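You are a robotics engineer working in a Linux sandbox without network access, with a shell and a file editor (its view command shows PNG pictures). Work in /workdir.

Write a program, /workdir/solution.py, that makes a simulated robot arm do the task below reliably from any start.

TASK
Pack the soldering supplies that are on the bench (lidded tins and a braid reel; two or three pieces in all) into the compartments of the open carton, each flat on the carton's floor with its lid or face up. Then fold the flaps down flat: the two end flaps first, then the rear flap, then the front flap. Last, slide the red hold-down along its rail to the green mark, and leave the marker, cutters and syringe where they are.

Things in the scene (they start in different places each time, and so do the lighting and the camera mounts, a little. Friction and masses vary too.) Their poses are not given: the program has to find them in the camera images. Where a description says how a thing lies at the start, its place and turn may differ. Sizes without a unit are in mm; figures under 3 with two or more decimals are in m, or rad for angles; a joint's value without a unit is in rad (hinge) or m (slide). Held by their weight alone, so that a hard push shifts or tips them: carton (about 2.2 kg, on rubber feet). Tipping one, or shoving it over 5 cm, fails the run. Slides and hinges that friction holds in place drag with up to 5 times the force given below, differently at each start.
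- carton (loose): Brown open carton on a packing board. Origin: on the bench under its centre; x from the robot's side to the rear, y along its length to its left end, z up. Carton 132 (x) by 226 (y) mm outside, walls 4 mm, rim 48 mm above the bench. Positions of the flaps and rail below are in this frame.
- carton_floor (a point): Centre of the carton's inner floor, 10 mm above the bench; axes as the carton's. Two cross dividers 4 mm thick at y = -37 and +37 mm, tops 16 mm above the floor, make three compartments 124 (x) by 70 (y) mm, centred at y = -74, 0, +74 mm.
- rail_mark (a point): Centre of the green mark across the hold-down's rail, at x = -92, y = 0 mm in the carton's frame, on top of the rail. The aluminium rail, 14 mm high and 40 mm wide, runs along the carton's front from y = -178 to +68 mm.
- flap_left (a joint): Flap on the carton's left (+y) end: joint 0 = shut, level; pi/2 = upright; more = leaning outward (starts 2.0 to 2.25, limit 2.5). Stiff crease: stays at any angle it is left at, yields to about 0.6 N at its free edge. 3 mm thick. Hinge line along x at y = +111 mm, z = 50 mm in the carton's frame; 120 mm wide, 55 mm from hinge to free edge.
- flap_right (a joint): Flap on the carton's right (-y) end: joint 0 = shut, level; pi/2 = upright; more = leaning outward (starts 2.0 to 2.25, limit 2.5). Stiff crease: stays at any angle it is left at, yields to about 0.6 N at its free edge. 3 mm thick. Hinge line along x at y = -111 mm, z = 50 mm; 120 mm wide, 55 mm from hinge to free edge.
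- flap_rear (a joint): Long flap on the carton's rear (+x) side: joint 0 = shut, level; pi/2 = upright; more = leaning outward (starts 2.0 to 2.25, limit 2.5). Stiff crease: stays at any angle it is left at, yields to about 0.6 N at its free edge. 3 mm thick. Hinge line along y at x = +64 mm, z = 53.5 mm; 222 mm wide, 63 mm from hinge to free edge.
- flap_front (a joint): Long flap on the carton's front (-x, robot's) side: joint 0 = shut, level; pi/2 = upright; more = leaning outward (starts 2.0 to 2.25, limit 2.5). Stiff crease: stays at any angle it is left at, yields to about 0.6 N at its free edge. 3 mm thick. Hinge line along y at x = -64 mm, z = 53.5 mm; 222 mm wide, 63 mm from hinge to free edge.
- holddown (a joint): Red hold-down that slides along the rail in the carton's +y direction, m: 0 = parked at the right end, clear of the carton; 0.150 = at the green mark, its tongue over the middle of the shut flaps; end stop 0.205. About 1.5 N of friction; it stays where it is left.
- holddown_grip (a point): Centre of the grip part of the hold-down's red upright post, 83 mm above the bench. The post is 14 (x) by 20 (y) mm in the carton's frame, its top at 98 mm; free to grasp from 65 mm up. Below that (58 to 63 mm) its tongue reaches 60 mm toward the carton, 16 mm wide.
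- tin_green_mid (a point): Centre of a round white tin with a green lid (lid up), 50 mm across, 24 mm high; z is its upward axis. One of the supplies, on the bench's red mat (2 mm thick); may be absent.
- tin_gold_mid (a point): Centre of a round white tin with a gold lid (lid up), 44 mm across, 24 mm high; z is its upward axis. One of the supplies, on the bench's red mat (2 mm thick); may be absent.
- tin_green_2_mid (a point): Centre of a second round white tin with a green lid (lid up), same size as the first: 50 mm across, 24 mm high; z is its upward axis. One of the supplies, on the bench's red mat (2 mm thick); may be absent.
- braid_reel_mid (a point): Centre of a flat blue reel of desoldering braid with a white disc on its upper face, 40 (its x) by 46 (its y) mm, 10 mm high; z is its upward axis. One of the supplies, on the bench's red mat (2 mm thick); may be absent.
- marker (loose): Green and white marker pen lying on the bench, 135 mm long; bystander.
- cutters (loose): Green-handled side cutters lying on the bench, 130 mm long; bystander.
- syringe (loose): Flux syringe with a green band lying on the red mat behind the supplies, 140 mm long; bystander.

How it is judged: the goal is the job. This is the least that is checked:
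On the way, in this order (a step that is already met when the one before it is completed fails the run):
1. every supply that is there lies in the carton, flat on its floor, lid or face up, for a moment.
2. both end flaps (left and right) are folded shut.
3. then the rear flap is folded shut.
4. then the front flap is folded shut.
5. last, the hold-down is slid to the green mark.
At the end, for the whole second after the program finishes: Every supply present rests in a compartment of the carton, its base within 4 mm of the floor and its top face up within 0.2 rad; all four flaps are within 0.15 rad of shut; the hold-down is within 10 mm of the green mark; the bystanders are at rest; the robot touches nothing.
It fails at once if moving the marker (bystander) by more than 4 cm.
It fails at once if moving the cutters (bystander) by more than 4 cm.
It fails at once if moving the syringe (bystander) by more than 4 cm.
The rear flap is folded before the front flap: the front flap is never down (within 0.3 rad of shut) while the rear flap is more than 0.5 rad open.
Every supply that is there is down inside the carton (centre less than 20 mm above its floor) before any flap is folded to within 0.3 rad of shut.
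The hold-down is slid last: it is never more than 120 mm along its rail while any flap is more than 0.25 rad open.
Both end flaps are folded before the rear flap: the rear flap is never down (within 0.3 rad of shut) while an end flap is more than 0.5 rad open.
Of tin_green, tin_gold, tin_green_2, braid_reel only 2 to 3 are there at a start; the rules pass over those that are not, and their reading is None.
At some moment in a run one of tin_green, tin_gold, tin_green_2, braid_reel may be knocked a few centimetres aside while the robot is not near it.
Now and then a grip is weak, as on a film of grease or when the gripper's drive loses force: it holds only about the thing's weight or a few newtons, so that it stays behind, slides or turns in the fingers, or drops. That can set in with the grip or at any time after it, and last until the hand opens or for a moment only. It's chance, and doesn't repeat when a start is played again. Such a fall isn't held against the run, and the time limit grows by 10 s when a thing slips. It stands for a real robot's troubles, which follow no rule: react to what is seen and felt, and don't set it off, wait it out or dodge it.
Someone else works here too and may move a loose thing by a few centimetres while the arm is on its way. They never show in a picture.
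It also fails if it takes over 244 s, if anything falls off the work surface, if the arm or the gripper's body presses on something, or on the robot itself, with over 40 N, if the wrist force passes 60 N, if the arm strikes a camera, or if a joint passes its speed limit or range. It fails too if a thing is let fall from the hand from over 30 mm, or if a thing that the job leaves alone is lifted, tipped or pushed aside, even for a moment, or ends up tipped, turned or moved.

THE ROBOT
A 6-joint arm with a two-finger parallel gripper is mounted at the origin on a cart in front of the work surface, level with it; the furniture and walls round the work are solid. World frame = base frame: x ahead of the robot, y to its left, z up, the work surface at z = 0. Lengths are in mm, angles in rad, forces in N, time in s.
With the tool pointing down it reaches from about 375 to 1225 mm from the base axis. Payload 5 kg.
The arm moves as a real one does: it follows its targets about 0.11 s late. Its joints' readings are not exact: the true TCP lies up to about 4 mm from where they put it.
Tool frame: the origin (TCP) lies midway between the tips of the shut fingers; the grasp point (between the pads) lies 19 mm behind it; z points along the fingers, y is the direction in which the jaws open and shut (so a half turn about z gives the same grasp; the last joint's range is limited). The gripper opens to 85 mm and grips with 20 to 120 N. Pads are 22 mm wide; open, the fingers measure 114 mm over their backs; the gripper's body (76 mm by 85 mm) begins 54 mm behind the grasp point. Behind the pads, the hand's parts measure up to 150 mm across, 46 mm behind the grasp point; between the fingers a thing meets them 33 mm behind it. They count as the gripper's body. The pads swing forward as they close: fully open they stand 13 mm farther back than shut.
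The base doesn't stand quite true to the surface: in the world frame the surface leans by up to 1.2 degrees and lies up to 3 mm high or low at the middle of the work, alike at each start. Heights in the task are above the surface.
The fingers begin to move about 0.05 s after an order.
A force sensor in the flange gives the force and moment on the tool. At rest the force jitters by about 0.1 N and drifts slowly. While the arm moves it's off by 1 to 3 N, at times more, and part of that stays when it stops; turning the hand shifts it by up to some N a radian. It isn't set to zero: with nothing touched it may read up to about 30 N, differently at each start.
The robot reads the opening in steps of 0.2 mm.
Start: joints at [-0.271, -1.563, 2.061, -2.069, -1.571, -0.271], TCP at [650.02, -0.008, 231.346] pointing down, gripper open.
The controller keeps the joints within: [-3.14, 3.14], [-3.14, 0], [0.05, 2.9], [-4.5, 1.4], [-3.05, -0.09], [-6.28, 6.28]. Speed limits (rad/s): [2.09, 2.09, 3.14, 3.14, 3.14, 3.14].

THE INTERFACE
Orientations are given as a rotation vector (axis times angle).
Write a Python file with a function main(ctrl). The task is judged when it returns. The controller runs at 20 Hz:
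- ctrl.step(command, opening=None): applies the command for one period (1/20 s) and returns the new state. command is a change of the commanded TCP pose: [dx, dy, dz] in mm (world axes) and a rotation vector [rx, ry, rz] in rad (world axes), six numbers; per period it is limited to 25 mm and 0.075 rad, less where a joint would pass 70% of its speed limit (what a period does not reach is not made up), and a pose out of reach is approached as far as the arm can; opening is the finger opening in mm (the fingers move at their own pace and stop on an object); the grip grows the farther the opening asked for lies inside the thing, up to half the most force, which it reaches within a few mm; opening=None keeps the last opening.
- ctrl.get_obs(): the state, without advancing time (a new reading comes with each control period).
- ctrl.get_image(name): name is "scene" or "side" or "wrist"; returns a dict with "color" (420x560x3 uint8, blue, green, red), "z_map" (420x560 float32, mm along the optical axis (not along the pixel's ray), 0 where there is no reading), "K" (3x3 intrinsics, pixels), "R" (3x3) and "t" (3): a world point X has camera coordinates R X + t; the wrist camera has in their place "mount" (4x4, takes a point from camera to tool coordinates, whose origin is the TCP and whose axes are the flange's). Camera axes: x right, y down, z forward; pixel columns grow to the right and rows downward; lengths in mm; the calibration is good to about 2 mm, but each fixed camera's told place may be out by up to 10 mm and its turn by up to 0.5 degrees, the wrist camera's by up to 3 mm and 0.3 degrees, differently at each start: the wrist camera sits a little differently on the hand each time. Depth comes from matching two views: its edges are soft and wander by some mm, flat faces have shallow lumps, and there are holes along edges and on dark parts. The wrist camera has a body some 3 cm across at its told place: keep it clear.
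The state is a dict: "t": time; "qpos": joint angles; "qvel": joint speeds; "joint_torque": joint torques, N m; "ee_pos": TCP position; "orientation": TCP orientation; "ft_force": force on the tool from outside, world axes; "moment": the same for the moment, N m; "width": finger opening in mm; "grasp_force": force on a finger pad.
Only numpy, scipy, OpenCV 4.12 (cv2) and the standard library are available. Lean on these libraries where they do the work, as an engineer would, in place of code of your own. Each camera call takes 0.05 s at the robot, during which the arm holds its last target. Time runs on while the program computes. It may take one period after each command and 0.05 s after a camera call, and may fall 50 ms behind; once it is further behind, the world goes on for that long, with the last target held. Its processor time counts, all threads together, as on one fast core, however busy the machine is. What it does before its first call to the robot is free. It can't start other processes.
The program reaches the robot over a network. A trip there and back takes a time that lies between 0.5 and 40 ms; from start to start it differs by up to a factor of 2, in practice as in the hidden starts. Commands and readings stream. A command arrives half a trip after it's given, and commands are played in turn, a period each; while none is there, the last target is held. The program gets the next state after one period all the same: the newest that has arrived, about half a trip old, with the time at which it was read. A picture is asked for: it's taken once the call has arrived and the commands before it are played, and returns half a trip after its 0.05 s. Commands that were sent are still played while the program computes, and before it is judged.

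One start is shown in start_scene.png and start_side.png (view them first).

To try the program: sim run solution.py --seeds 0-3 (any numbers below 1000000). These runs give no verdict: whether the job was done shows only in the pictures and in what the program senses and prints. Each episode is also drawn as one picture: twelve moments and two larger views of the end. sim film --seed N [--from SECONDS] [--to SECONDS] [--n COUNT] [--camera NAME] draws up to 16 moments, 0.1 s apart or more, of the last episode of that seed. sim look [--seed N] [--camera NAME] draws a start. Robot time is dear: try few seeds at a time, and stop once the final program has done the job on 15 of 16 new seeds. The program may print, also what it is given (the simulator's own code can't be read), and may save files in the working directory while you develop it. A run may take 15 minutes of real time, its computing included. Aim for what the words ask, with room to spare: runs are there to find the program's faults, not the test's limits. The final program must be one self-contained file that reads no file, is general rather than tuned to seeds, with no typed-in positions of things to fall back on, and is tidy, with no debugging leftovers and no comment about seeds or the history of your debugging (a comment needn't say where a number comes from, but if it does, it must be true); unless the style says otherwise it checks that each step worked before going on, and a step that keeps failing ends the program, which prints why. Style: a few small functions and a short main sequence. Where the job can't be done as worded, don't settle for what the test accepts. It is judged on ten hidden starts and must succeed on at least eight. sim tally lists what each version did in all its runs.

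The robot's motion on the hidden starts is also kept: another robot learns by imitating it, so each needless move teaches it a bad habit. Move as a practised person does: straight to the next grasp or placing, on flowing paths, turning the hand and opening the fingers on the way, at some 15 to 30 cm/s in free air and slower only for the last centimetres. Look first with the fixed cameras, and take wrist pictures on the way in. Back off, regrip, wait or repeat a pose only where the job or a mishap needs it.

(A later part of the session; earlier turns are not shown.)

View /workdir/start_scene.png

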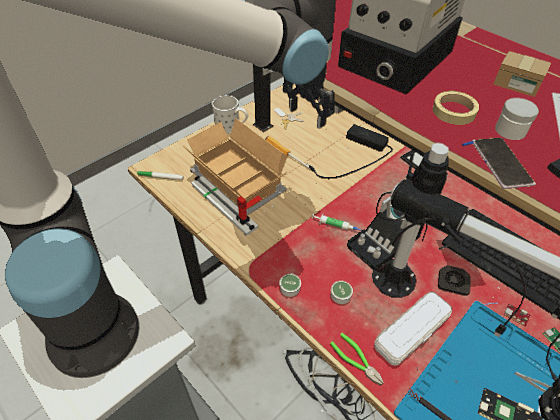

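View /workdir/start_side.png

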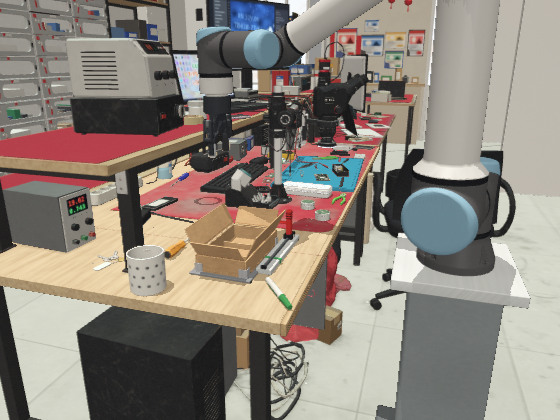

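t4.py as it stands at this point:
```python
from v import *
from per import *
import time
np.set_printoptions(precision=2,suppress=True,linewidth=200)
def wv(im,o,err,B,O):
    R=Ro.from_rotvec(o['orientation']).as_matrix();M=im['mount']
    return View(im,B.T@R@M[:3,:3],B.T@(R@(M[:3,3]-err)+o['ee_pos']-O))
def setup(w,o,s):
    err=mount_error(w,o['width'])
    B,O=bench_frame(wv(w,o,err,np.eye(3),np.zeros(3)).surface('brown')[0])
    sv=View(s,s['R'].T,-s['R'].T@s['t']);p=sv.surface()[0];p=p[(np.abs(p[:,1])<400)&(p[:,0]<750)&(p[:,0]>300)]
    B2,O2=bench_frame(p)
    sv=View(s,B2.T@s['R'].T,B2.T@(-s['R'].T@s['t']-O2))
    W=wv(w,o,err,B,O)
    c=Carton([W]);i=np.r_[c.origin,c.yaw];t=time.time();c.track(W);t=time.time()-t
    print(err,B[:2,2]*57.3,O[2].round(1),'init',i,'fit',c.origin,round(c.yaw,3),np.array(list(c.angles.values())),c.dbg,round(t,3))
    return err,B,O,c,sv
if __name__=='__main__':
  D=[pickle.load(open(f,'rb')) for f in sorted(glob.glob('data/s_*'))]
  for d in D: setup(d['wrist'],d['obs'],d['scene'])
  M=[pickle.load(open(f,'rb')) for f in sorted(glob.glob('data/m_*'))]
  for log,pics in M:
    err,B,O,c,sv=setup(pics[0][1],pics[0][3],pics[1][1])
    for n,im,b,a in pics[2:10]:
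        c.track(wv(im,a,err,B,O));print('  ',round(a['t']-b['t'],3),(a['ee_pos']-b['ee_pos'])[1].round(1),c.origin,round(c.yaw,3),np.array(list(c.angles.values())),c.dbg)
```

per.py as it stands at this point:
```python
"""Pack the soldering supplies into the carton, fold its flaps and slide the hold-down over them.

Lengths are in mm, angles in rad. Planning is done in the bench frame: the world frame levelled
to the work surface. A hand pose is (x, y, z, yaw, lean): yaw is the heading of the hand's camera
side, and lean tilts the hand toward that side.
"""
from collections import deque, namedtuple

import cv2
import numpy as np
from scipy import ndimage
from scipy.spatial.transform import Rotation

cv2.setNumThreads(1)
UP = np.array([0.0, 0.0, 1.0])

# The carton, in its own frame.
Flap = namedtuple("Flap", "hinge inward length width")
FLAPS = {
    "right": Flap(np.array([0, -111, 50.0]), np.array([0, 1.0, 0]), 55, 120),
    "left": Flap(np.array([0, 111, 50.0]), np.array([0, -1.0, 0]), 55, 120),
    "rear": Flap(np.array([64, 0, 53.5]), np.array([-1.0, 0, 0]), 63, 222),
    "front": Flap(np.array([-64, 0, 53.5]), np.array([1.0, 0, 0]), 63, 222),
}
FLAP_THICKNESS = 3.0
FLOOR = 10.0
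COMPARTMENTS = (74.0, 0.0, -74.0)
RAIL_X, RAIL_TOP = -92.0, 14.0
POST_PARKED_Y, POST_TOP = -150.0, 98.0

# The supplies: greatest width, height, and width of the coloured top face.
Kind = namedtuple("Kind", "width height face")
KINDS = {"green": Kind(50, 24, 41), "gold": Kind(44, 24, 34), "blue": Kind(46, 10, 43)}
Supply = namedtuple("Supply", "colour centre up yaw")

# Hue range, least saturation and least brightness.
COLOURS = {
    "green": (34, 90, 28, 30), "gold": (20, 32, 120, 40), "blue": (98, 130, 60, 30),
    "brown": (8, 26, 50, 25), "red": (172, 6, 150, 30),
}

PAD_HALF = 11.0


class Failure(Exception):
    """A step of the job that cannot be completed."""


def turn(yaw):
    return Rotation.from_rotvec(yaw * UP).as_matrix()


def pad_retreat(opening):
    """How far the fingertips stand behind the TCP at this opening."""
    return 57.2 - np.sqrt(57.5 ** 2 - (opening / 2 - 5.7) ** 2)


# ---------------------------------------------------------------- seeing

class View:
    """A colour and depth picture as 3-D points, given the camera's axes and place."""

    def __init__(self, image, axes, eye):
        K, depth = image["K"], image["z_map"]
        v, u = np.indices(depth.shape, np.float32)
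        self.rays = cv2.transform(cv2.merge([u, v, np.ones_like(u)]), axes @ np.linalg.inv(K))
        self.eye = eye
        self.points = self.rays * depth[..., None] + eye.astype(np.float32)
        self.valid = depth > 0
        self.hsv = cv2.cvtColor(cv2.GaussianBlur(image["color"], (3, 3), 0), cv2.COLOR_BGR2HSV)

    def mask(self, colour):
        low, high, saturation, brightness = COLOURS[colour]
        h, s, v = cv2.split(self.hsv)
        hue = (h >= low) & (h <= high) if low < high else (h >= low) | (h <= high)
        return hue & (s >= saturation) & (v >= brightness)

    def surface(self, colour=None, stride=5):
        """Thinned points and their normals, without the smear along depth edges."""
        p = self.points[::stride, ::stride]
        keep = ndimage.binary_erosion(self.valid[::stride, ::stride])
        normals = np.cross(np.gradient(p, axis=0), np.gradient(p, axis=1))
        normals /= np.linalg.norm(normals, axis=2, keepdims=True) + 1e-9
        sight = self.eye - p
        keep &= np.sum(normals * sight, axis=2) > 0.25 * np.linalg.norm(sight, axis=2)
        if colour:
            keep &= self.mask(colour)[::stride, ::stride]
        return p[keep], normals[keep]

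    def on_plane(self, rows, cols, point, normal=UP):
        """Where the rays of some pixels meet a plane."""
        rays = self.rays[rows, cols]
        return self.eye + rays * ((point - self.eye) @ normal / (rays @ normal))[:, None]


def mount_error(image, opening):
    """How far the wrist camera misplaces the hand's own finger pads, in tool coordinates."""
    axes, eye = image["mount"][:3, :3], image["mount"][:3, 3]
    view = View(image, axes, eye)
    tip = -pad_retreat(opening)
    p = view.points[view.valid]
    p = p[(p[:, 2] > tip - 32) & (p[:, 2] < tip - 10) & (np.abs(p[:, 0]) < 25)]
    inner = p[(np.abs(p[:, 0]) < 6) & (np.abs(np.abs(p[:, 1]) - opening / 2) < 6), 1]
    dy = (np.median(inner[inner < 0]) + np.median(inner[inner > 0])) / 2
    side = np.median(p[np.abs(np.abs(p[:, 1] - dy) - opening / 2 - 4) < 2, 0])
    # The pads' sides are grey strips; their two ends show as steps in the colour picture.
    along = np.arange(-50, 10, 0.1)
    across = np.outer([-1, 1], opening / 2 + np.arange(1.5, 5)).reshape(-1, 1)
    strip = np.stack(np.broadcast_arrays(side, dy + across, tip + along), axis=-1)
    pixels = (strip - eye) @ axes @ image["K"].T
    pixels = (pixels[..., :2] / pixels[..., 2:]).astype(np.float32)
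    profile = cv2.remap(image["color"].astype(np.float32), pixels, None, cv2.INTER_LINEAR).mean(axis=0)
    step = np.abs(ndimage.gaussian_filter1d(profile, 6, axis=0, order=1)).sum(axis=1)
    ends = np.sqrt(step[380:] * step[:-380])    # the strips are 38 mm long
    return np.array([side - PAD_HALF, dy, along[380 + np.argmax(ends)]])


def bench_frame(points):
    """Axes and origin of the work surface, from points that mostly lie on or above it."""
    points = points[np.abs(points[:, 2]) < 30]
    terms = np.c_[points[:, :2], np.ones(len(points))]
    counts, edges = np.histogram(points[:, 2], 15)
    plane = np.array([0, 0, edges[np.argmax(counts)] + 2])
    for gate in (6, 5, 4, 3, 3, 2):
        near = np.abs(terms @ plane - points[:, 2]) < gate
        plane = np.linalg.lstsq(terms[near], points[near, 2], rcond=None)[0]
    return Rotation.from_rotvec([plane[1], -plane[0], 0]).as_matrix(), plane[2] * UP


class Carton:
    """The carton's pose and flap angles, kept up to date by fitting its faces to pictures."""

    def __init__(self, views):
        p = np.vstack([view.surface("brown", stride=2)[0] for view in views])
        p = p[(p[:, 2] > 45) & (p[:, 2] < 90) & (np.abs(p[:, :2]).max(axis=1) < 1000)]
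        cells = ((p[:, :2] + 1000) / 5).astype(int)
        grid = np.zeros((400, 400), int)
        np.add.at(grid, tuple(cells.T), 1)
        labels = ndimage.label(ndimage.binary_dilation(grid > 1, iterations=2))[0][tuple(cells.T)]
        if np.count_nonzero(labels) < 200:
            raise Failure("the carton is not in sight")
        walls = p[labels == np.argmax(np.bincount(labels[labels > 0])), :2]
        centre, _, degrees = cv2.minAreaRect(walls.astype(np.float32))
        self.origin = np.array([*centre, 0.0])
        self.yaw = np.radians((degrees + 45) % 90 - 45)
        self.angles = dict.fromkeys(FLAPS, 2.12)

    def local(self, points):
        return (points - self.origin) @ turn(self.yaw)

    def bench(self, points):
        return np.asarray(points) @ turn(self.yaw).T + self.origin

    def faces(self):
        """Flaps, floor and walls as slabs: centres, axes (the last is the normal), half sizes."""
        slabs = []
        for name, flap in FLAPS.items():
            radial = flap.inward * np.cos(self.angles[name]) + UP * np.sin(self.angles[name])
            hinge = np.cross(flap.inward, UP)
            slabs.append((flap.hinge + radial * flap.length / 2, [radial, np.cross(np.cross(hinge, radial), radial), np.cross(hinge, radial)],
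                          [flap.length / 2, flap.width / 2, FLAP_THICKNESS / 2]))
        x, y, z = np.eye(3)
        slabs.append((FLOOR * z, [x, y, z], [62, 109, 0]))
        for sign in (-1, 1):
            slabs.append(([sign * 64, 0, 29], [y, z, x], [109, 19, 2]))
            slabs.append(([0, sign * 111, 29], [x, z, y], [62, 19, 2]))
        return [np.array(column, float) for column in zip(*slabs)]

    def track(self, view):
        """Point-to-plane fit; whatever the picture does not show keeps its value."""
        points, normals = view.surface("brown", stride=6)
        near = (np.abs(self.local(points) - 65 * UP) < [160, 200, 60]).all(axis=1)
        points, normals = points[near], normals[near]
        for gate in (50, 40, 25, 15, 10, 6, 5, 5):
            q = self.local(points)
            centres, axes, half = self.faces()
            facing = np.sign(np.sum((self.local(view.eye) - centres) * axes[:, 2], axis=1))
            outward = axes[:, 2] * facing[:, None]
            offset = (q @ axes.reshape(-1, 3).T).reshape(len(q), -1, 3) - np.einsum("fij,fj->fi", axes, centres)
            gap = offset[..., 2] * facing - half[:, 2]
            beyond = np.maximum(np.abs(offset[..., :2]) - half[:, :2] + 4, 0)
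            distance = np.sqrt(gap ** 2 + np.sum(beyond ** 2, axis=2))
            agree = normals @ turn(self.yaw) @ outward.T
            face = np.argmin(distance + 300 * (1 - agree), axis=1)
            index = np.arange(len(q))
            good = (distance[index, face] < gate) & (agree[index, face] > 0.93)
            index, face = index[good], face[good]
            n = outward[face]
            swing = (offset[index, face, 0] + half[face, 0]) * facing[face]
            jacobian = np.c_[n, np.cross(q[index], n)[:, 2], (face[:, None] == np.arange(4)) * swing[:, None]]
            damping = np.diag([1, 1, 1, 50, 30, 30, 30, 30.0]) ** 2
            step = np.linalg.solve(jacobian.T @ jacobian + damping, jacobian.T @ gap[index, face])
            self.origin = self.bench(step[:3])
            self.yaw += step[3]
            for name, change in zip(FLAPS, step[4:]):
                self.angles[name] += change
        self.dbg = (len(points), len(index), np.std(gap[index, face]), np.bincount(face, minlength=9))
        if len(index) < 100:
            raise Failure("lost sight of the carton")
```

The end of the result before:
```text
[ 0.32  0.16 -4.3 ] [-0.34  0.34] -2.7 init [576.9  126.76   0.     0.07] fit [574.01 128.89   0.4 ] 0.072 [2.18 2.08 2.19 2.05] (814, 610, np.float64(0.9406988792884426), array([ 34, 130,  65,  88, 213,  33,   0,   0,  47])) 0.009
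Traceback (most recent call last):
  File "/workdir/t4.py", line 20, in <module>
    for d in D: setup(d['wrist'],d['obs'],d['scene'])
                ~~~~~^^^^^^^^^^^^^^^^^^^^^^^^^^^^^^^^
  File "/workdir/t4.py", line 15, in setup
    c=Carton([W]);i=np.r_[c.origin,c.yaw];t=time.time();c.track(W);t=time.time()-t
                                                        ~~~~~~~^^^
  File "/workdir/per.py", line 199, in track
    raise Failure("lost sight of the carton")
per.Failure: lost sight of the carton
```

```bash
cd /workdir; sed -i 's/c=Carton(\[W\]);i=np.r_\[c.origin,c.yaw\];/c=Carton([W,sv]);i=np.r_[c.origin,c.yaw];/; s/t=time.time();c.track(W);t=time.time()-t/t=time.time()\n    try: c.track(W)\n    except Failure: print("FAIL")\n    t=time.time()-t/' t4.py; python3 t4.py | sed 's/np.float64//; s/array//'
```

```text
[ 0.32  0.16 -4.3 ] [-0.34  0.34] -2.7 init [583.71 134.02   0.     0.07] fit [574.01 128.89   0.4 ] 0.072 [2.18 2.08 2.19 2.05] (814, 610, (0.9406988792881661), ([ 34, 130,  65,  88, 213,  33,   0,   0,  47])) 0.013
FAIL
[-1.09 -1.92 -3.3 ] [-0.33  0.43] -1.9 init [552.25 251.84   0.     0.32] fit [558.76 252.68   0.47] 0.034 [2.12 2.12 2.01 1.97] (629, 84, (0.8779383565335697), ([ 0,  0,  0,  0, 78,  6,  0,  0,  0])) 0.008
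[-2.08  1.15 -3.4 ] [-0.37  0.28] -5.4 init [559.13 148.82   0.    -0.05] fit [557.56 150.22   0.55] -0.034 [2.23 2.11 2.16 2.11] (676, 498, (1.046219336801675), ([ 31, 121,   5,  76, 190,  31,   0,   0,  44])) 0.009
[-2.66  0.5  -1.8 ] [-0.41  0.65] -5.1 init [558.28 183.96   0.    -0.05] fit [550.87 180.21   0.42] -0.081 [2.17 2.12 2.24 2.1 ] (534, 369, (1.040502267063071), ([ 12,  61,  12,  48, 166,  25,   0,   0,  45])) 0.01
[ 1.99  0.74 -1.1 ] [-0.42  0.54] -2.4 init [548.26 103.33   0.     0.07] fit [545.69 104.     0.23] 0.046 [2.15 2.04 2.22 2.09] (634, 469, (0.9500970508391492), ([ 38,  96,  35,  81, 156,  29,   0,   0,  34])) 0.011
[ 0.53  0.01 -0.5 ] [-0.32  0.43] -2.1 init [547.34  78.29   0.    -0.07] fit [550.19 103.18   0.32] -0.073 [2.18 2.11 2.17 2.05] (662, 504, (0.9717890646549496), ([ 47, 112,   1,  82, 186,  33,   4,   0,  39])) 0.01
[-2.39  0.89 -1.9 ] [-0.36  0.76] -2.7 init [531.9  136.89   0.    -0.06] fit [545.19 133.36   0.43] -0.065 [2.14 2.16 2.07 2.25] (619, 444, (0.9639963803847398), ([ 29, 112,   2,  70, 154,  30,   0,   8,  39])) 0.009
[ 0.83 -0.28 -4.2 ] [-0.4   0.36] -3.5 init [612.6  191.98   0.    -0.75] fit [546.89 202.33   0.17] -1.464 [1.05 1.35 2.05 2.23] (821, 278, (1.019709794485296), ([  0,   0,   0,  94, 136,  48,   0,   0,   0])) 0.011
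FAIL
[-1.94 -1.69 -0.9 ] [-0.43  0.36] -3.1 init [497.97  38.58   0.    -0.69] fit [511.79  27.52   0.4 ] -0.852 [2.12 2.12 2.05 2.12] (495, 84, (0.9085940496762002), ([ 0,  0,  0,  0, 82,  0,  0,  2,  0])) 0.009
[-0.44  1.28 -2.6 ] [-0.62  0.57] -6.8 init [578.4  179.13   0.     0.63] fit [599.91 133.75   0.63] -0.019 [2.18 2.14 1.57 3.34] (530, 167, (0.8593459637433505), ([14, 61,  0,  1, 71,  0,  0,  0, 20])) 0.011
[-2.11  0.7  -2.1 ] [-0.45  0.36] -6.3 init [555.6  129.32   0.    -0.05] fit [550.79 121.09   0.35] -0.024 [2.11 2.13 2.24 2.15] (666, 485, (0.9437724454812163), ([ 26, 116,  29,  87, 161,  26,   0,   0,  40])) 0.012
[ 0.32  1.54 -4.6 ] [-0.6   0.65] -3.6 init [571.19 110.75   0.     0.16] fit [574.51 109.93   0.24] 0.151 [2.22 2.15 2.02 2.2 ] (765, 555, (0.9559385832942867), ([ 45, 119,   9, 109, 198,  29,   0,   0,  46])) 0.01
[ 0.5  -2.69 -4.4 ] [-0.15  0.37] -0.2 init [549.32 109.51   0.     0.18] fit [544.43 110.47   0.37] 0.192 [2.15 2.   2.22 2.16] (685, 521, (0.9152936598468621), ([ 31,  84,  63, 128, 164,  20,   0,   0,  31])) 0.01
[-1.35 -0.52 -4.3 ] [-0.34  0.61] -2.4 init [538.26 118.64   0.     0.14] fit [528.79 112.03   0.34] 0.135 [2.18 2.11 2.24 2.  ] (590, 441, (0.9247561840166861), ([ 30,  84,  32, 112, 130,  23,   0,   0,  30])) 0.009
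[ 1.66 -0.52 -4.  ] [-0.44  0.63] -3.0 init [568.44 166.52   0.    -0.07] fit [566.75 156.55   0.4 ] -0.077 [2.03 2.02 2.23 2.2 ] (713, 496, (0.9308048653036767), ([  9, 103,  47,  75, 185,  27,   0,   0,  50])) 0.01
FAIL
[-1.54  0.32 -5.  ] [-0.42  0.5 ] -3.2 init [548.52 254.57   0.     0.31] fit [563.61 255.96   0.44] -0.07 [2.12 2.12 2.12 2.22] (623, 99, (0.716896141781003), ([ 0,  0,  0,  7, 77, 11,  0,  4,  0])) 0.009
[-0.83 -1.41 -2.6 ] [-0.58  0.51] -4.9 init [540.1  107.15   0.    -0.1 ] fit [540.34 103.46   0.26] -0.088 [2.21 2.1  2.21 2.1 ] (641, 482, (1.0315324004174153), ([ 51, 103,   6,  89, 162,  28,   9,   0,  34])) 0.009
[ 0.47  0.25 -4.2 ] [-0.25  0.42] -0.5 init [525.12  82.63   0.    -0.03] fit [517.4   98.79   0.35] -0.016 [2.11 2.17 2.15 1.98] (499, 365, (1.0851774114798356), ([ 34,  81,   1,  67, 122,  33,   4,   2,  21])) 0.009
[-0.38  0.88 -3.9 ] [-0.33  0.41] -3.1 init [597.15 130.59   0.     0.01] fit [587.86 122.36   0.37] 0.01 [2.1  2.24 2.25 2.07] (916, 719, (1.00612104378493), ([ 29, 132, 106, 116, 236,  50,   0,   0,  50])) 0.011
   0.067 0.0 [589.48 121.52   0.25] 0.01 [2.06 2.24 2.22 2.1 ] (1673, 1407, (0.7458650534276112), ([142,   0, 397, 284, 450,  14,  39,  81,   0]))
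   0.067 12.5 [589.66 131.12   0.42] 0.011 [2.06 2.24 2.22 2.1 ] (1956, 1659, (0.7845900667156617), ([151,   0, 466, 327, 538,  26,  51, 100,   0]))
   0.067 13.0 [589.95 131.43   0.63] 0.011 [2.07 2.26 2.22 2.1 ] (2139, 1832, (0.8009020296191446), ([130, 200, 482, 345, 507,  26,  38,  87,  17]))
   0.075 -0.0 [590.06 121.34   0.85] 0.009 [2.11 2.27 2.22 2.09] (1187, 969, (0.7410713601719827), ([  2, 111, 230, 208, 317,  17,  50,  34,   0]))
   0.067 -12.5 [590.1  112.21   0.62] 0.012 [2.08 2.26 2.22 2.1 ] (1558, 1321, (0.7643474750720629), ([ 48, 160, 327, 271, 391,  22,  55,  47,   0]))
   0.067 -6.5 [589.75 117.16   0.46] 0.011 [2.08 2.08 2.22 2.1 ] (2207, 1910, (0.8365462045971385), ([112,  21, 552, 395, 591,  20,  47, 116,  56]))
   0.075 0.0 [589.72 121.49   0.37] 0.012 [2.06 2.08 2.22 2.1 ] (2095, 1819, (0.8057008920864466), ([127,   0, 515, 374, 618,  24,  54, 107,   0]))
   0.067 -0.0 [589.61 121.64   0.41] 0.01 [2.06 2.08 2.23 2.1 ] (2058, 1772, (0.7974964969222293), ([ 91,   0, 511, 366, 619,  20,  58, 107,   0]))
[ 0.08 -0.77 -3.6 ] [-0.2   0.54] 0.4 init [562.98 114.39   0.    -0.08] fit [560.3  107.34   0.25] -0.074 [2.02 2.04 2.23 2.15] (749, 556, (0.9711663044206541), ([ 30, 108,  44, 101, 202,  30,   4,   0,  37])) 0.012
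   0.067 -0.0 [560.38 108.98  -0.37] -0.072 [2.05 2.04 2.22 2.15] (1839, 1564, (0.7434715650259603), ([157,   0, 388, 366, 476,  75,  44,  58,   0]))
   0.067 12.5 [560.32 118.23  -0.11] -0.072 [2.04 2.04 2.22 2.14] (2128, 1805, (0.757465259990142), ([154,   0, 460, 420, 578,  64,  51,  78,   0]))
   0.067 13.0 [560.81 119.05   0.33] -0.071 [2.04 2.03 2.22 2.15] (1977, 1684, (0.8156332148038179), ([143, 201, 321, 348, 468,  63,  62,  70,   8]))
   0.067 0.0 [561.37 110.31   0.57] -0.071 [1.6  2.02 2.22 2.15] (1033, 789, (0.7845137905941717), ([  0,  20, 124, 216, 317,  38,  29,  45,   0]))
   0.067 -12.5 [561.43 100.34   0.41] -0.072 [2.04 2.03 2.22 2.15] (1370, 1097, (0.8106027282507642), ([ 20,  83, 191, 281, 384,  36,  50,  52,   0]))
   0.067 -6.5 [560.8  104.34  -0.02] -0.072 [2.04 2.01 2.22 2.15] (2250, 1910, (0.7869452046029684), ([156, 102, 419, 430, 563,  59,  60,  81,  40]))
   0.067 -0.0 [560.52 108.96  -0.02] -0.071 [2.04 1.64 2.23 2.14] (2259, 1934, (0.7875351907188379), ([156,   0, 482, 439, 609,  75,  54,  84,  35]))
   0.067 -0.0 [560.44 108.78  -0.05] -0.072 [2.03 1.64 2.22 2.14] (2135, 1814, (0.785737796388387), ([ 31,   0, 493, 460, 591,  81,  36,  86,  36]))
[-0.38 -1.   -3.4 ] [-0.35  0.69] -0.8 init [592.75 128.93   0.     0.16] fit [587.53 127.49   0.31] 0.15 [2.16 2.16 2.17 2.13] (878, 645, (0.9183521302990595), ([ 32, 124,  99,  87, 226,  29,   0,   0,  48])) 0.013
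   0.067 0.0 [587.49 129.42   0.26] 0.149 [2.2  2.16 2.16 2.14] (1618, 1392, (0.7644175384999324), ([171,   0, 345, 298, 449,  13,  38,  78,   0]))
   0.067 12.5 [587.54 138.97   0.63] 0.15 [2.2  2.16 2.16 2.14] (1917, 1615, (0.767938791458372), ([166,   0, 424, 357, 512,  22,  50,  84,   0]))
   0.067 13.0 [596.61 152.42   1.09] 0.15 [2.19 2.13 2.16 2.14] (2188, 1849, (0.827704270325437), ([ 83,  92, 530, 386, 555,  26,  49,  98,  30]))
   0.067 0.0 [596.16 143.93   1.24] 0.15 [2.22 2.13 2.17 2.13] (1393, 1152, (0.7691984444026108), ([ 12, 110, 302, 266, 344,  33,  42,  43,   0]))
   0.067 -12.5 [596.49 133.72   1.05] 0.15 [2.18 2.14 2.17 2.14] (1802, 1529, (0.7923237633880417), ([ 58, 173, 433, 311, 414,  29,  38,  72,   1]))
   0.058 -5.8 [596.6  138.42   0.72] 0.148 [2.19 1.67 2.16 2.14] (2135, 1829, (0.8032825230433249), ([118,   0, 507, 397, 623,  17,  52, 113,   2]))
   0.067 -0.0 [596.73 142.63   0.66] 0.15 [2.2  1.67 2.16 2.14] (1975, 1682, (0.799153923535469), ([146,   0, 450, 355, 563,  18,  53,  97,   0]))
   0.067 -0.0 [596.62 142.5    0.73] 0.15 [2.2  1.67 2.16 2.14] (2002, 1697, (0.7947230908535704), ([160,   0, 448, 355, 565,  17,  55,  97,   0]))
```

```bash
cd /workdir; python3 - <<'E'
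s=open('per.py').read()
head=s[:s.index('class Carton:')]
head=head.replace('''PAD_HALF = 11.0

''','''# The hand.
PAD_HALF = 11.0
PERIOD = 0.05
FAST, NEAR, CREEP = 260.0, 120.0, 25.0    # mm/s: in free air, close to things, into contact
TURN_RATE = 1.3                           # rad/s
CLEAR = 128.0                             # fingertip height that passes over the open flaps
BUMP = 20.0                               # N: an unplanned contact
TRIES = 4

''').replace('''def turn(yaw):''','''class Mishap(Exception):
    """Something went wrong that another try may put right."""


def turn(yaw):''').replace('''def pad_retreat''','''def hand_axes(pose):
    """The tool's axes, as columns."""
    return Rotation.from_euler("ZYX", [pose[3], pose[4], np.pi]).as_matrix()


def backed_off(pose, distance):
    """The pose drawn back along the fingers."""
    return np.r_[pose[:3] - distance * hand_axes(pose)[:, 2], pose[3:]]


def raised(pose, height=CLEAR):
    return np.r_[pose[:2], max(pose[2], height), pose[3:]]


def pad_retreat''')
body='''def blobs(view, colour, least=40):
    """Rows, columns and the number of coloured pixels of each filled patch of one colour."""
    mask = cv2.morphologyEx(view.mask(colour).astype(np.uint8), cv2.MORPH_OPEN, np.ones((2, 2), np.uint8), anchor=(0, 0))
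    mask = view.mask(colour).astype(np.uint8)
    for contour in cv2.findContours(mask, cv2.RETR_EXTERNAL, cv2.CHAIN_APPROX_SIMPLE)[0]:
        if least < cv2.contourArea(contour) < 20000:
            left, top, width, height = cv2.boundingRect(contour)
            patch = np.zeros((height, width), np.uint8)
            cv2.fillConvexPoly(patch, cv2.convexHull(contour) - (left, top), 1)
            rows, cols = np.nonzero(patch)
            yield rows + top, cols + left, mask[rows + top, cols + left] > 0


def face_plane(points):
    """A point on and the upward normal of the plane through most of the points."""
    near = np.ones(len(points), bool)
    for _ in range(3):
        point = points[near].mean(axis=0)
        normal = np.linalg.eigh(np.cov(points[near].T))[1][:, 0]
        gap = np.abs((points - point) @ normal)
        near = gap <= np.percentile(gap, 65)
    return point, normal * np.sign(normal[2])


def find_supplies(view, close):
    """Supplies whose top face shows. Only a close view tells how they are tilted."""
    found = []
    for colour, kind in KINDS.items():
        for rows, cols, coloured in blobs(view, colour):
            points = view.points[rows, cols][view.valid[rows, cols]].astype(float)
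            if len(points) < 30:
                continue
            point, up = face_plane(points) if close else (np.median(points, axis=0), UP)
            if up @ (view.eye - point) < 0.2 * np.linalg.norm(view.eye - point):
                continue
            flat = Rotation.align_vectors([up], [UP])[0].as_matrix()
            face = (view.on_plane(rows, cols, point, up) - point) @ flat
            middle, sides, degrees = cv2.minAreaRect(face[:, :2].astype(np.float32))
            if not 0.65 * kind.face < min(sides) <= max(sides) < 1.3 * kind.face:
                continue
            if colour == "blue" and np.count_nonzero(~coloured) > 20:
                middle = np.median(face[~coloured, :2], axis=0)
            centre = point + flat @ [*middle, -kind.height / 2]
            found.append(Supply(colour, centre, up, np.radians(degrees)))
    return found


class Carton:
    """The carton's pose and flap angles, kept up to date by fitting its faces to pictures."""

    def __init__(self, view):
        points, normals = view.surface("brown")
        floor = points[(np.abs(points[:, 2] - FLOOR) < 2.5) & (normals[:, 2] > 0.95)]
        if len(floor) < 50:
            raise Failure("the carton is not in sight")
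        self.origin = np.median(floor, axis=0) - FLOOR * UP
        self.yaw = 0.0
        self.angles = dict.fromkeys(FLAPS, 2.12)
        self.track(view)
        self.track(view)

    def local(self, points):
        return (points - self.origin) @ turn(self.yaw)

    def bench(self, points):
        return np.asarray(points) @ turn(self.yaw).T + self.origin

    def pose(self, point, yaw, lean=0.0):
        """A hand pose given in the carton's frame."""
        return np.r_[self.bench(point), self.yaw + yaw, lean]

    def faces(self):
        """Flaps, floor and walls as slabs: centres, axes (the last is the normal), half sizes."""
        slabs = []
        for name, flap in FLAPS.items():
            radial = flap_direction(flap, self.angles[name])
            axes = [radial, np.cross(flap.inward, UP), flap_direction(flap, self.angles[name] + np.pi / 2)]
            half = [flap.length / 2, flap.width / 2, FLAP_THICKNESS / 2]
            slabs.append((flap.hinge + radial * flap.length / 2, axes, half))
        x, y, z = np.eye(3)
        slabs.append((FLOOR * z, [x, y, z], [62, 109, 0]))
        for sign in (-1, 1):
            slabs.append(([sign * 64, 0, 29], [y, z, x], [109, 19, 2]))
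            slabs.append(([0, sign * 111, 29], [x, z, y], [62, 19, 2]))
        return [np.array(column, float) for column in zip(*slabs)]

    def track(self, view):
        """Point-to-plane fit; whatever the picture does not show keeps its value."""
        points, normals = view.surface("brown", stride=6)
        near = (np.abs(self.local(points) - 65 * UP) < [160, 200, 60]).all(axis=1)
        points, normals = points[near], normals[near]
        for gate in (50, 40, 25, 15, 10, 7, 5, 5):
            q = self.local(points)
            centres, axes, half = self.faces()
            facing = np.sign(np.sum((self.local(view.eye) - centres) * axes[:, 2], axis=1))
            outward = axes[:, 2] * facing[:, None]
            offset = np.einsum("pj,fij->pfi", q, axes, optimize=True) - np.einsum("fj,fij->fi", centres, axes)
            gap = offset[..., 2] * facing - half[:, 2]
            beyond = np.maximum(np.abs(offset[..., :2]) - half[:, :2] + 4, 0)
            distance = np.sqrt(gap ** 2 + np.sum(beyond ** 2, axis=2))
            agree = normals @ turn(self.yaw) @ outward.T
            index, face = np.arange(len(q)), np.argmin(distance + 300 * (1 - agree), axis=1)
            good = (distance[index, face] < gate) & (agree[index, face] > 0.93)
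            index, face = index[good], face[good]
            radius = offset[index, face, 0] + half[face, 0]
            swing = (face[:, None] == np.arange(4)) * (radius * facing[face])[:, None]
            swing *= (gate <= 10) & (np.count_nonzero(np.abs(swing) > 25, axis=0) > 12)
            jacobian = np.c_[outward[face], np.cross(q[index], outward[face])[:, 2], swing]
            damping = np.diag([1, 1, 1, 50, 20, 20, 20, 20.0]) ** 2
            step = np.linalg.solve(jacobian.T @ jacobian + damping, jacobian.T @ gap[index, face])
            self.origin = self.bench(step[:3])
            self.yaw += step[3]
            for name, change in zip(FLAPS, step[4:]):
                self.angles[name] += change
        self.dbg = (len(points), len(index), round(float(np.std(gap[index, face])),2), np.bincount(face, minlength=9))
        if len(index) < 100:
            raise Mishap("the carton is not where it was")

    def measure_flap(self, view, name):
        """One flap's angle, whatever it was thought to be."""
        flap = FLAPS[name]
        points, normals = view.surface("brown", stride=3)
        q, normals = self.local(points) - flap.hinge, normals @ turn(self.yaw)
        inward, height, along = q @ flap.inward, q[:, 2], q @ np.cross(flap.inward, UP)
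        radius, angle = np.hypot(inward, height), np.arctan2(height, inward)
        radial = (inward * (normals @ flap.inward) + height * normals[:, 2]) / radius
        on = (np.abs(along) < 45) & (radius > 15) & (radius < flap.length - 8) & (angle > -0.15) & (np.abs(radial) < 0.35)
        if np.count_nonzero(on) < 30:
            raise Mishap(f"the {name} flap is not in sight")
        angle = np.median(angle[on] - FLAP_THICKNESS / 2 / radius[on])
        self.angles[name] = angle
        return angle

    def compartment(self, supply):
        """The y of the compartment in which a supply lies flat on the floor, or None."""
        x, y, z = self.local(supply.centre)
        flat = supply.up[2] > np.cos(0.15) and abs(z - KINDS[supply.colour].height / 2 - FLOOR) < 3
        if flat and abs(x) < 62 and abs(y) < 109:
            return min(COMPARTMENTS, key=lambda centre: abs(centre - y))
        return None

    def gap(self, point):
        """Level distance from a point to the carton with its open flaps and its hold-down."""
        return np.linalg.norm(np.maximum(np.abs(self.local(point)[:2]) - [105, 160], 0))


def flap_direction(flap, angle):
    return flap.inward * np.cos(angle) + UP * np.sin(angle)


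# ---------------------------------------------------------------- moving

class Robot:
    """Leads the hand along waypoints; a moving average rounds the corners and eases the speed."""

    SMOOTHING = np.hanning(10)[1:-1] / np.hanning(10).sum()

    def __init__(self, ctrl):
        self.ctrl = ctrl
        self.state = ctrl.get_obs()
        self.sent = self.state["ee_pos"], Rotation.from_rotvec(self.state["orientation"])
        self.mount_error = mount_error(ctrl.get_image("wrist"), self.state["width"])
        self.axes, self.origin = np.eye(3), np.zeros(3)
        self.axes, self.origin = bench_frame(self.look().surface("brown")[0])
        self.rest_force = self.state["ft_force"].copy()
        self.opening = None
        self.held_width = None
        self.goal = np.zeros(5)
        self.halt()

    def pose(self, state=None):
        state = state or self.state
        axes = self.axes.T @ Rotation.from_rotvec(state["orientation"]).as_matrix()
        yaw, lean, _ = Rotation.from_matrix(axes).as_euler("ZYX")
        return np.r_[(state["ee_pos"] - self.origin) @ self.axes, (yaw + np.pi / 2) % (2 * np.pi) - np.pi / 2, lean]

    def look(self):
        """A wrist picture, placed by where the hand was when it was taken."""
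        before = self.ctrl.get_obs()
        image = self.ctrl.get_image("wrist")
        self.state = after = self.ctrl.get_obs()
        share = max(0.0, 1 - PERIOD / max(after["t"] - before["t"], PERIOD))
        start, end = (Rotation.from_rotvec(state["orientation"]) for state in (before, after))
        tool = self.axes.T @ (start * (start.inv() * end) ** share).as_matrix()
        tcp = (before["ee_pos"] + share * (after["ee_pos"] - before["ee_pos"]) - self.origin) @ self.axes
        view = View(image, tool @ image["mount"][:3, :3], tcp + tool @ (image["mount"][:3, 3] - self.mount_error))
        view.tool, view.tcp = tool, tcp
        return view

    def halt(self):
        """Give up the rest of the path and hold the present pose."""
        self.goal = self.pose()
        self.recent = deque([self.goal] * len(self.SMOOTHING), len(self.SMOOTHING))

    def step(self):
        self.recent.append(self.goal)
        pose = self.SMOOTHING @ np.array(self.recent)
        position, rotation = self.axes @ pose[:3] + self.origin, Rotation.from_matrix(self.axes @ hand_axes(pose))
        command = np.r_[position - self.sent[0], (rotation * self.sent[1].inv()).as_rotvec()]
        self.state = self.ctrl.step(command, self.opening)
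        self.sent = position, rotation
        self.rest_force += 0.08 * self.force()

    def force(self):
        """The force on the hand, less the sensor's slowly changing offset."""
        return self.state["ft_force"] - self.rest_force

    def move(self, path, speed, touch=None):
        """Run through the waypoints; returns early with True on an upward push of `touch` N.

        The hand trails the waypoints by a moment, so one move flows into the next.
        """
        path = np.vstack([self.goal, path])
        change = np.diff(path, axis=0)
        durations = np.maximum(np.linalg.norm(change[:, :3], axis=1) / speed, np.linalg.norm(change[:, 3:], axis=1) / TURN_RATE)
        times = np.r_[0, np.cumsum(durations)]
        for time in np.linspace(0, times[-1], max(1, int(np.ceil(times[-1] / PERIOD))) + 1)[1:]:
            self.goal = np.array([np.interp(time, times, column) for column in path.T])
            if self.watch(touch):
                return True
        return False

    def watch(self, touch=None):
        """One period of motion, alert to contacts and to a lost supply."""
        self.step()
        if touch and self.force()[2] > touch:
            self.halt()
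            return True
        if np.linalg.norm(self.force()) > BUMP:
            self.halt()
            raise Mishap("the hand bumped into something")
        if self.held_width and self.state["width"] < self.held_width - 5:
            self.held_width = None
            raise Mishap("the supply slipped out of the fingers")
        return False

    def settle(self, touch=None, within=1.0):
        """Let the hand catch up with its last waypoint."""
        for _ in range(20):
            if np.linalg.norm(self.pose()[:3] - self.goal[:3]) < within:
                break
            if self.watch(touch):
                return True
        return False

    def wait_for_fingers(self):
        """Wait until the fingers are at their opening or press on something."""
        for count in range(20):
            width = self.state["width"]
            self.step()
            if abs(self.state["width"] - self.opening) < 2 or count > 2 and abs(self.state["width"] - width) < 0.5:
                break


class Overview:
    """The fixed camera over the bench, levelled to the work surface."""

    def __init__(self, ctrl):
        self.ctrl = ctrl
        self.axes, self.origin = np.eye(3), np.zeros(3)
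        points = self.look().surface()[0]
        self.axes, self.origin = bench_frame(points[np.linalg.norm(points[:, :2], axis=1) < 750])

    def look(self):
        image = self.ctrl.get_image("scene")
        return View(image, self.axes.T @ image["R"].T, (-image["R"].T @ image["t"] - self.origin) @ self.axes)


# ---------------------------------------------------------------- packing

def clearance(pose, opening, obstacles):
    """Least distance from the obstacles to the hand as it comes in along its fingers to the pose."""
    q = np.abs((obstacles - pose[:3]) @ hand_axes(pose) - np.zeros(3)) * 0 + (obstacles - pose[:3]) @ hand_axes(pose)
    parts = np.array([    # middle in x, half size in x and y, start behind the TCP, rounding
        [0, 13, opening / 2 + 14, 0, 0],        # fingers
        [0, 19, opening / 2 + 33, 42, 0],       # knuckles
        [0, 20, 25, 90, 18],                    # body
        [82, 0, 5, 142, 22],                    # camera
        [0, 0, 0, 230, 62],                     # wrist
    ])
    outside = np.stack([np.abs(q[:, :1] - parts[:, 0]) - parts[:, 1], np.abs(q[:, 1:2]) - parts[:, 2], q[:, 2:] + parts[:, 3]])
    distance = np.linalg.norm(np.maximum(outside, 0), axis=0) + np.minimum(outside.max(axis=0), 0)
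    return np.min(distance - parts[:, 4], initial=100)


def plan_grasp(supply, obstacles, usual_yaw, usual_lean=0.0):
    """The grasp nearest to the usual one that leaves room round the hand."""
    kind = KINDS[supply.colour]
    apart = np.linalg.norm(obstacles[:, :2] - supply.centre[:2], axis=1)
    obstacles = obstacles[(apart < 200) & ((apart > 0.7 * kind.width) | (obstacles[:, 2] > supply.centre[2] + 30))]
    if supply.colour == "blue":
        yaws = supply.yaw + np.pi / 2 * np.arange(-4, 5)
    else:
        yaws = usual_yaw + 0.25 * np.arange(-10, 11)
    options = []
    for yaw in yaws[(yaws > 0.3) & (yaws < 3.6)]:
        for lean in (0.0, 0.15, 0.3):
            tip_height = kind.grip + PAD_HALF * np.sin(lean)
            depth = (kind.height / 2 - tip_height) / np.cos(lean) + pad_retreat(kind.width)
            options.append((6 * abs(yaw - usual_yaw) + 25 * abs(lean - usual_lean), backed_off(np.r_[supply.centre, yaw, lean], -depth)))
    best, best_cost = None, np.inf
    for effort, pose in sorted(options, key=lambda option: option[0]):
        if effort < best_cost:
            cost = effort + 4 * max(0, 8 - clearance(pose, kind.width + SLACK, obstacles))
            if cost < best_cost:
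                best, best_cost = pose, cost
    return best


def gateway(carton, pose):
    """The waypoint at which a path between the carton and a pose on the bench is above the flaps."""
    run = np.clip(carton.gap(pose[:3]) - 75, 0, 110)
    above = backed_off(pose, (CLEAR - pose[2]) / np.cos(pose[4]))
    return above + np.r_[0, run * np.sign(carton.origin[1] - pose[1]), 0, 0, 0]


def pick(robot, carton, supply, obstacles):
    """Come in over a supply, correcting the grasp from wrist pictures, and grip it."""
    kind = KINDS[supply.colour]
    grasp = plan_grasp(supply, obstacles, carton.yaw + np.pi / 2)
    robot.opening = kind.width + SLACK
    robot.move([gateway(carton, grasp), backed_off(grasp, 85)], FAST)
    for count in range(TRIES):
        view = robot.look()
        seen = [s for s in find_supplies(view, close=True) if s.colour == supply.colour and carton.compartment(s) is None]
        nearest = min(seen, key=lambda s: np.linalg.norm(s.centre - supply.centre), default=None)
        if nearest is None:
            raise Mishap(f"the {supply.colour} supply is not where it was")
        shift, supply = np.linalg.norm(nearest.centre - supply.centre), nearest
        points = view.surface(stride=7)[0]
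        points = points[(points[:, 2] > 7) & ~on_hand(view, points)]
        grasp = plan_grasp(supply, np.vstack([points, obstacles[obstacles[:, 2] > 120]]), *grasp[3:])
        log("pick", supply, shift, grasp, view.tcp)
        if count and shift < 4:
            break
        robot.move([backed_off(grasp, 40)], NEAR)
    else:
        raise Mishap(f"the {supply.colour} supply does not lie still")
    if robot.move([backed_off(grasp, 6)], NEAR, touch=8) or robot.move([grasp], 50, touch=8) or robot.settle(touch=8, within=1.5):
        if robot.goal[2] > grasp[2] + 4:
            raise Mishap("the fingers came down on something")
        robot.move([backed_off(robot.goal, 3)], NEAR)
        robot.settle()
    robot.opening = kind.width - 18
    robot.wait_for_fingers()
    log("grip", robot.state["width"], robot.state["grasp_force"], robot.force())
    if robot.state["width"] < kind.width - 10:
        raise Mishap("the fingers closed on nothing")
    robot.held_width = robot.state["width"]
    return supply


def on_hand(view, points):
    q = (points - view.tcp) @ view.tool
    return (q[:, 2] < 8) & (np.abs(q[:, 0]) < 45) & (np.abs(q[:, 1]) < 85)


def place(robot, carton, supply, slot):
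    """Carry the held supply to a compartment and set it down on the floor."""
    kind, grasp = KINDS[supply.colour], robot.goal
    held = (supply.centre - grasp[:3]) @ hand_axes(grasp)
    held_up = UP @ hand_axes(grasp)

    def target(height):
        pose = carton.pose([0, slot, FLOOR + height], np.pi / 2, grasp[4])
        tilt = np.arccos(min(1, abs(hand_axes(pose)[2] @ held_up)))
        pose[:3] += UP * (kind.height * np.cos(tilt) + kind.width * np.sin(tilt)) / 2 - hand_axes(pose) @ held
        return pose

    robot.move([backed_off(grasp, 35)], 180)
    robot.move([gateway(carton, grasp), target(CLEAR - FLOOR)], FAST)
    for count in range(TRIES):
        view, before = robot.look(), target(0)
        carton.track(view)
        for seen in find_supplies(view, close=True):
            if np.linalg.norm(seen.centre - view.tcp) < 35:
                held, held_up = (seen.centre - view.tcp) @ view.tool, seen.up @ view.tool
        shift = np.linalg.norm(target(0) - before)
        log("place", carton.origin, carton.yaw, carton.angles, carton.dbg, held, held_up, shift, view.tcp)
        if count and shift < 4:
            break
        if shift > 10:
            robot.move([raised(target(0), robot.goal[2])], NEAR)
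        robot.move([target(50)], 180)
    touched = robot.move([target(6)], NEAR, touch=5) or robot.move([target(-1)], CREEP, touch=4) or robot.settle(touch=4)
    log("down", touched, robot.pose()[2] - target(0)[2], robot.force())
    if robot.goal[2] > target(10)[2]:
        raise Mishap("the supply came down on something")
    robot.opening, robot.held_width = robot.held_width + 8, None
'''
open('solution.py','w').write(head.replace('"width height face"','"width height face grip"').replace('Kind(50, 24, 41)','Kind(50, 24, 41, 6)').replace('Kind(44, 24, 34)','Kind(44, 24, 34, 6)').replace('Kind(46, 10, 43)','Kind(46, 10, 43, 2)').replace('TRIES = 4','SLACK = 16.0\nTRIES = 4\n\ndef log(*a): pass')+body)
E
cat > rec.py <<'E'
import pickle,time,numpy as np,traceback
class Rec:
    def __init__(s,c): s.c=c;s.log=[];s.pics=[];s.msgs=[]
    def get_obs(s): return s.c.get_obs()
    def step(s,cmd,op=None):
        o=s.c.step(cmd,op);s.log.append((o,np.array(cmd),op));return o
    def get_image(s,n):
        b=s.c.get_obs();im=s.c.get_image(n);s.pics.append((n,im,b,s.c.get_obs()));return im
    def save(s,tag):
        f=f'data/{tag}_{time.time_ns()%10**12}.pkl';pickle.dump((s.log,s.pics),open(f,'wb'));print('saved',f)
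E
cat > touch.py <<'E'
import sys; sys.path.insert(0,'/workdir')
import solution as S, numpy as np
from rec import Rec
np.set_printoptions(precision=2,suppress=True,linewidth=200)
def main(c):
    c=Rec(c); r=S.Robot(c); ov=S.Overview(c); ca=S.Carton(r.look()); print(r.mount_error,ca.origin,ca.yaw,ca.dbg)
    print(S.find_supplies(ov.look(),False))
    for op,v in((0,10),(50,25)):
        r.opening=op
        r.move([ca.pose([0,0,140],np.pi/2)],250); r.move([ca.pose([0,0,60],np.pi/2)],150); w=r.look(); ca.track(w); print(ca.origin,w.tcp,ca.dbg)
        r.move([ca.pose([0,0,16],np.pi/2)],120); n=len(c.log)
        r.move([ca.pose([0,0,0],np.pi/2)],v,touch=6)
        for i in range(6): r.step()
        print([(round(float(ca.local(r.pose(o)[:3])[2]-10+S.pad_retreat(op)),2),round(float(o['ft_force'][2]-c.log[n][0]['ft_force'][2]),1)) for o,_,_ in c.log[-14:]])
        r.move([ca.pose([0,0,140],np.pi/2)],250)
E
sim run touch.py --seeds 0-2
```

```text
seed 0: stopped at 3.12 s: the force at the wrist passed 60 N (3.12 s)
  peaks (forces smoothed over 0.04 s; joint_speed as a share of its limit): {'wrist_N': 62.4, 'joint_speed': 0.35}
  printed:
    [-2.06  1.1  -3.3 ] [558.06 149.89   0.25] -0.030525213615758332 (672, 487, 1.05, array([ 31, 116,  10,  78, 183,  23,   0,   0,  46]))
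    [Supply(colour='green', centre=array([ 487.35, -695.75,    0.41]), up=array([0., 0., 1.]), yaw=np.float64(0.3131609461348495)), Supply(colour='green', centre=array([ 464.76, -283.35,   13.48]), up=array([0., 0., 1.]), yaw=np.float64(0.7200826729246554)), Supply(colour='green', centre=array([412.  , -90.3 ,  11.46]), up=array([0., 0., 1.]), yaw=np.float64(0.803610123932928)), Supply(colour='green', centre=array([ 615.03, -156.09,   -2.94]), up=array([0., 0., 1.]), yaw=np.float64(0.6958250038195597)), Supply(colour='blue', centre=array([ 478.57, -666.89,    3.39]), up=array([0., 0., 1.]), yaw=np.float64(0.3369510307315546)), Supply(colour='blue', centre=array([ 521.33, -197.71,    0.47]), up=array([0., 0., 1.]), yaw=np.float64(0.20533101833614067))]
    [559.57 148.93  -0.4 ] [558.19 149.87  99.71] (3212, 2723, 0.71, array([  0, 316, 748, 726, 695, 126,   0, 110,   2]))
seed 1: stopped at 5.80 s: the force at the wrist passed 60 N (5.8 s)
  peaks (forces smoothed over 0.04 s; joint_speed as a share of its limit): {'wrist_N': 62.2, 'joint_speed': 0.35}
  printed:
    [-1.16 -1.85 -3.3 ] [560.97 131.52   0.24] 0.012727060996688397 (687, 504, 0.94, array([ 30, 121,   0,  86, 188,  35,   0,   0,  44]))
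    [Supply(colour='green', centre=array([ 459.67, -254.15,   11.54]), up=array([0., 0., 1.]), yaw=np.float64(0.7543989683089259)), Supply(colour='green', centre=array([ 629.77, -145.39,   -2.03]), up=array([0., 0., 1.]), yaw=np.float64(0.38579407091388035)), Supply(colour='gold', centre=array([ 479.97, -348.48,   12.93]), up=array([0., 0., 1.]), yaw=np.float64(0.28042097579979686))]
    [561.16 132.27  -0.08] [561.1  131.49 100.8 ] (3097, 2677, 0.69, array([  0, 283, 715, 720, 699, 137,   0, 101,  22]))
    [(9.67, -1.3), (7.23, -0.9), (5.64, -0.8), (4.65, -0.5), (3.98, -0.8), (3.43, -0.7), (2.92, 5.5), (2.66, 25.9), (2.46, 41.3), (2.55, 32.9), (2.74, 19.0), (2.83, 13.8), (2.85, 12.2), (2.85, 12.2)]
    [561.22 132.46  -0.05] [561.32 132.26 100.47] (3105, 2645, 0.69, array([  0, 262, 639, 667, 768, 116,  63,  85,  45]))
seed 2: stopped at 5.66 s: the force at the wrist passed 60 N (5.66 s)
  peaks (forces smoothed over 0.04 s; joint_speed as a share of its limit): {'wrist_N': 62.59, 'joint_speed': 0.32}
  printed:
    [-2.69  0.38 -1.8 ] [552.48 180.02   0.27] -0.0734699658427421 (547, 370, 1.22, array([ 16,  61,  12,  51, 163,  26,   0,   0,  41]))
    [Supply(colour='green', centre=array([ 494.19, -684.44,   -3.96]), up=array([0., 0., 1.]), yaw=np.float64(0.33645887856210793)), Supply(colour='green', centre=array([ 469.8 , -135.63,    9.92]), up=array([0., 0., 1.]), yaw=np.float64(0.813292046075911)), Supply(colour='green', centre=array([ 621.87, -137.86,   -0.47]), up=array([0., 0., 1.]), yaw=np.float64(0.3688347281971195)), Supply(colour='gold', centre=array([ 479.16, -294.71,   11.66]), up=array([0., 0., 1.]), yaw=np.float64(0.7288953392878367)), Supply(colour='blue', centre=array([422.21, -27.1 ,   1.96]), up=array([0., 0., 1.]), yaw=np.float64(1.3009842862240257))]
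    [552.23 180.14   2.18] [552.61 179.99 100.84] (3235, 2681, 0.74, array([  0, 303, 773, 708, 662, 130,   0,  99,   6]))
    [(17.46, -0.7), (13.24, -0.4), (9.94, -0.6), (7.45, -0.2), (5.81, 0.3), (4.78, 0.4), (4.08, 0.2), (3.68, 23.7), (3.46, 40.3), (3.49, 36.7), (3.71, 20.1), (3.82, 13.5), (3.84, 11.5), (3.84, 11.4)]
    [552.22 179.46   2.13] [552.39 180.14 102.75] (3213, 2700, 0.73, array([  0, 316, 693, 699, 737, 108,  63,  82,   2]))
seed 0 drawn, picture: /workdir/pics/film_24_0.png
seed 1 drawn, picture: /workdir/pics/film_24_1.png
seed 2 drawn, picture: /workdir/pics/film_24_2.png
3 run
```

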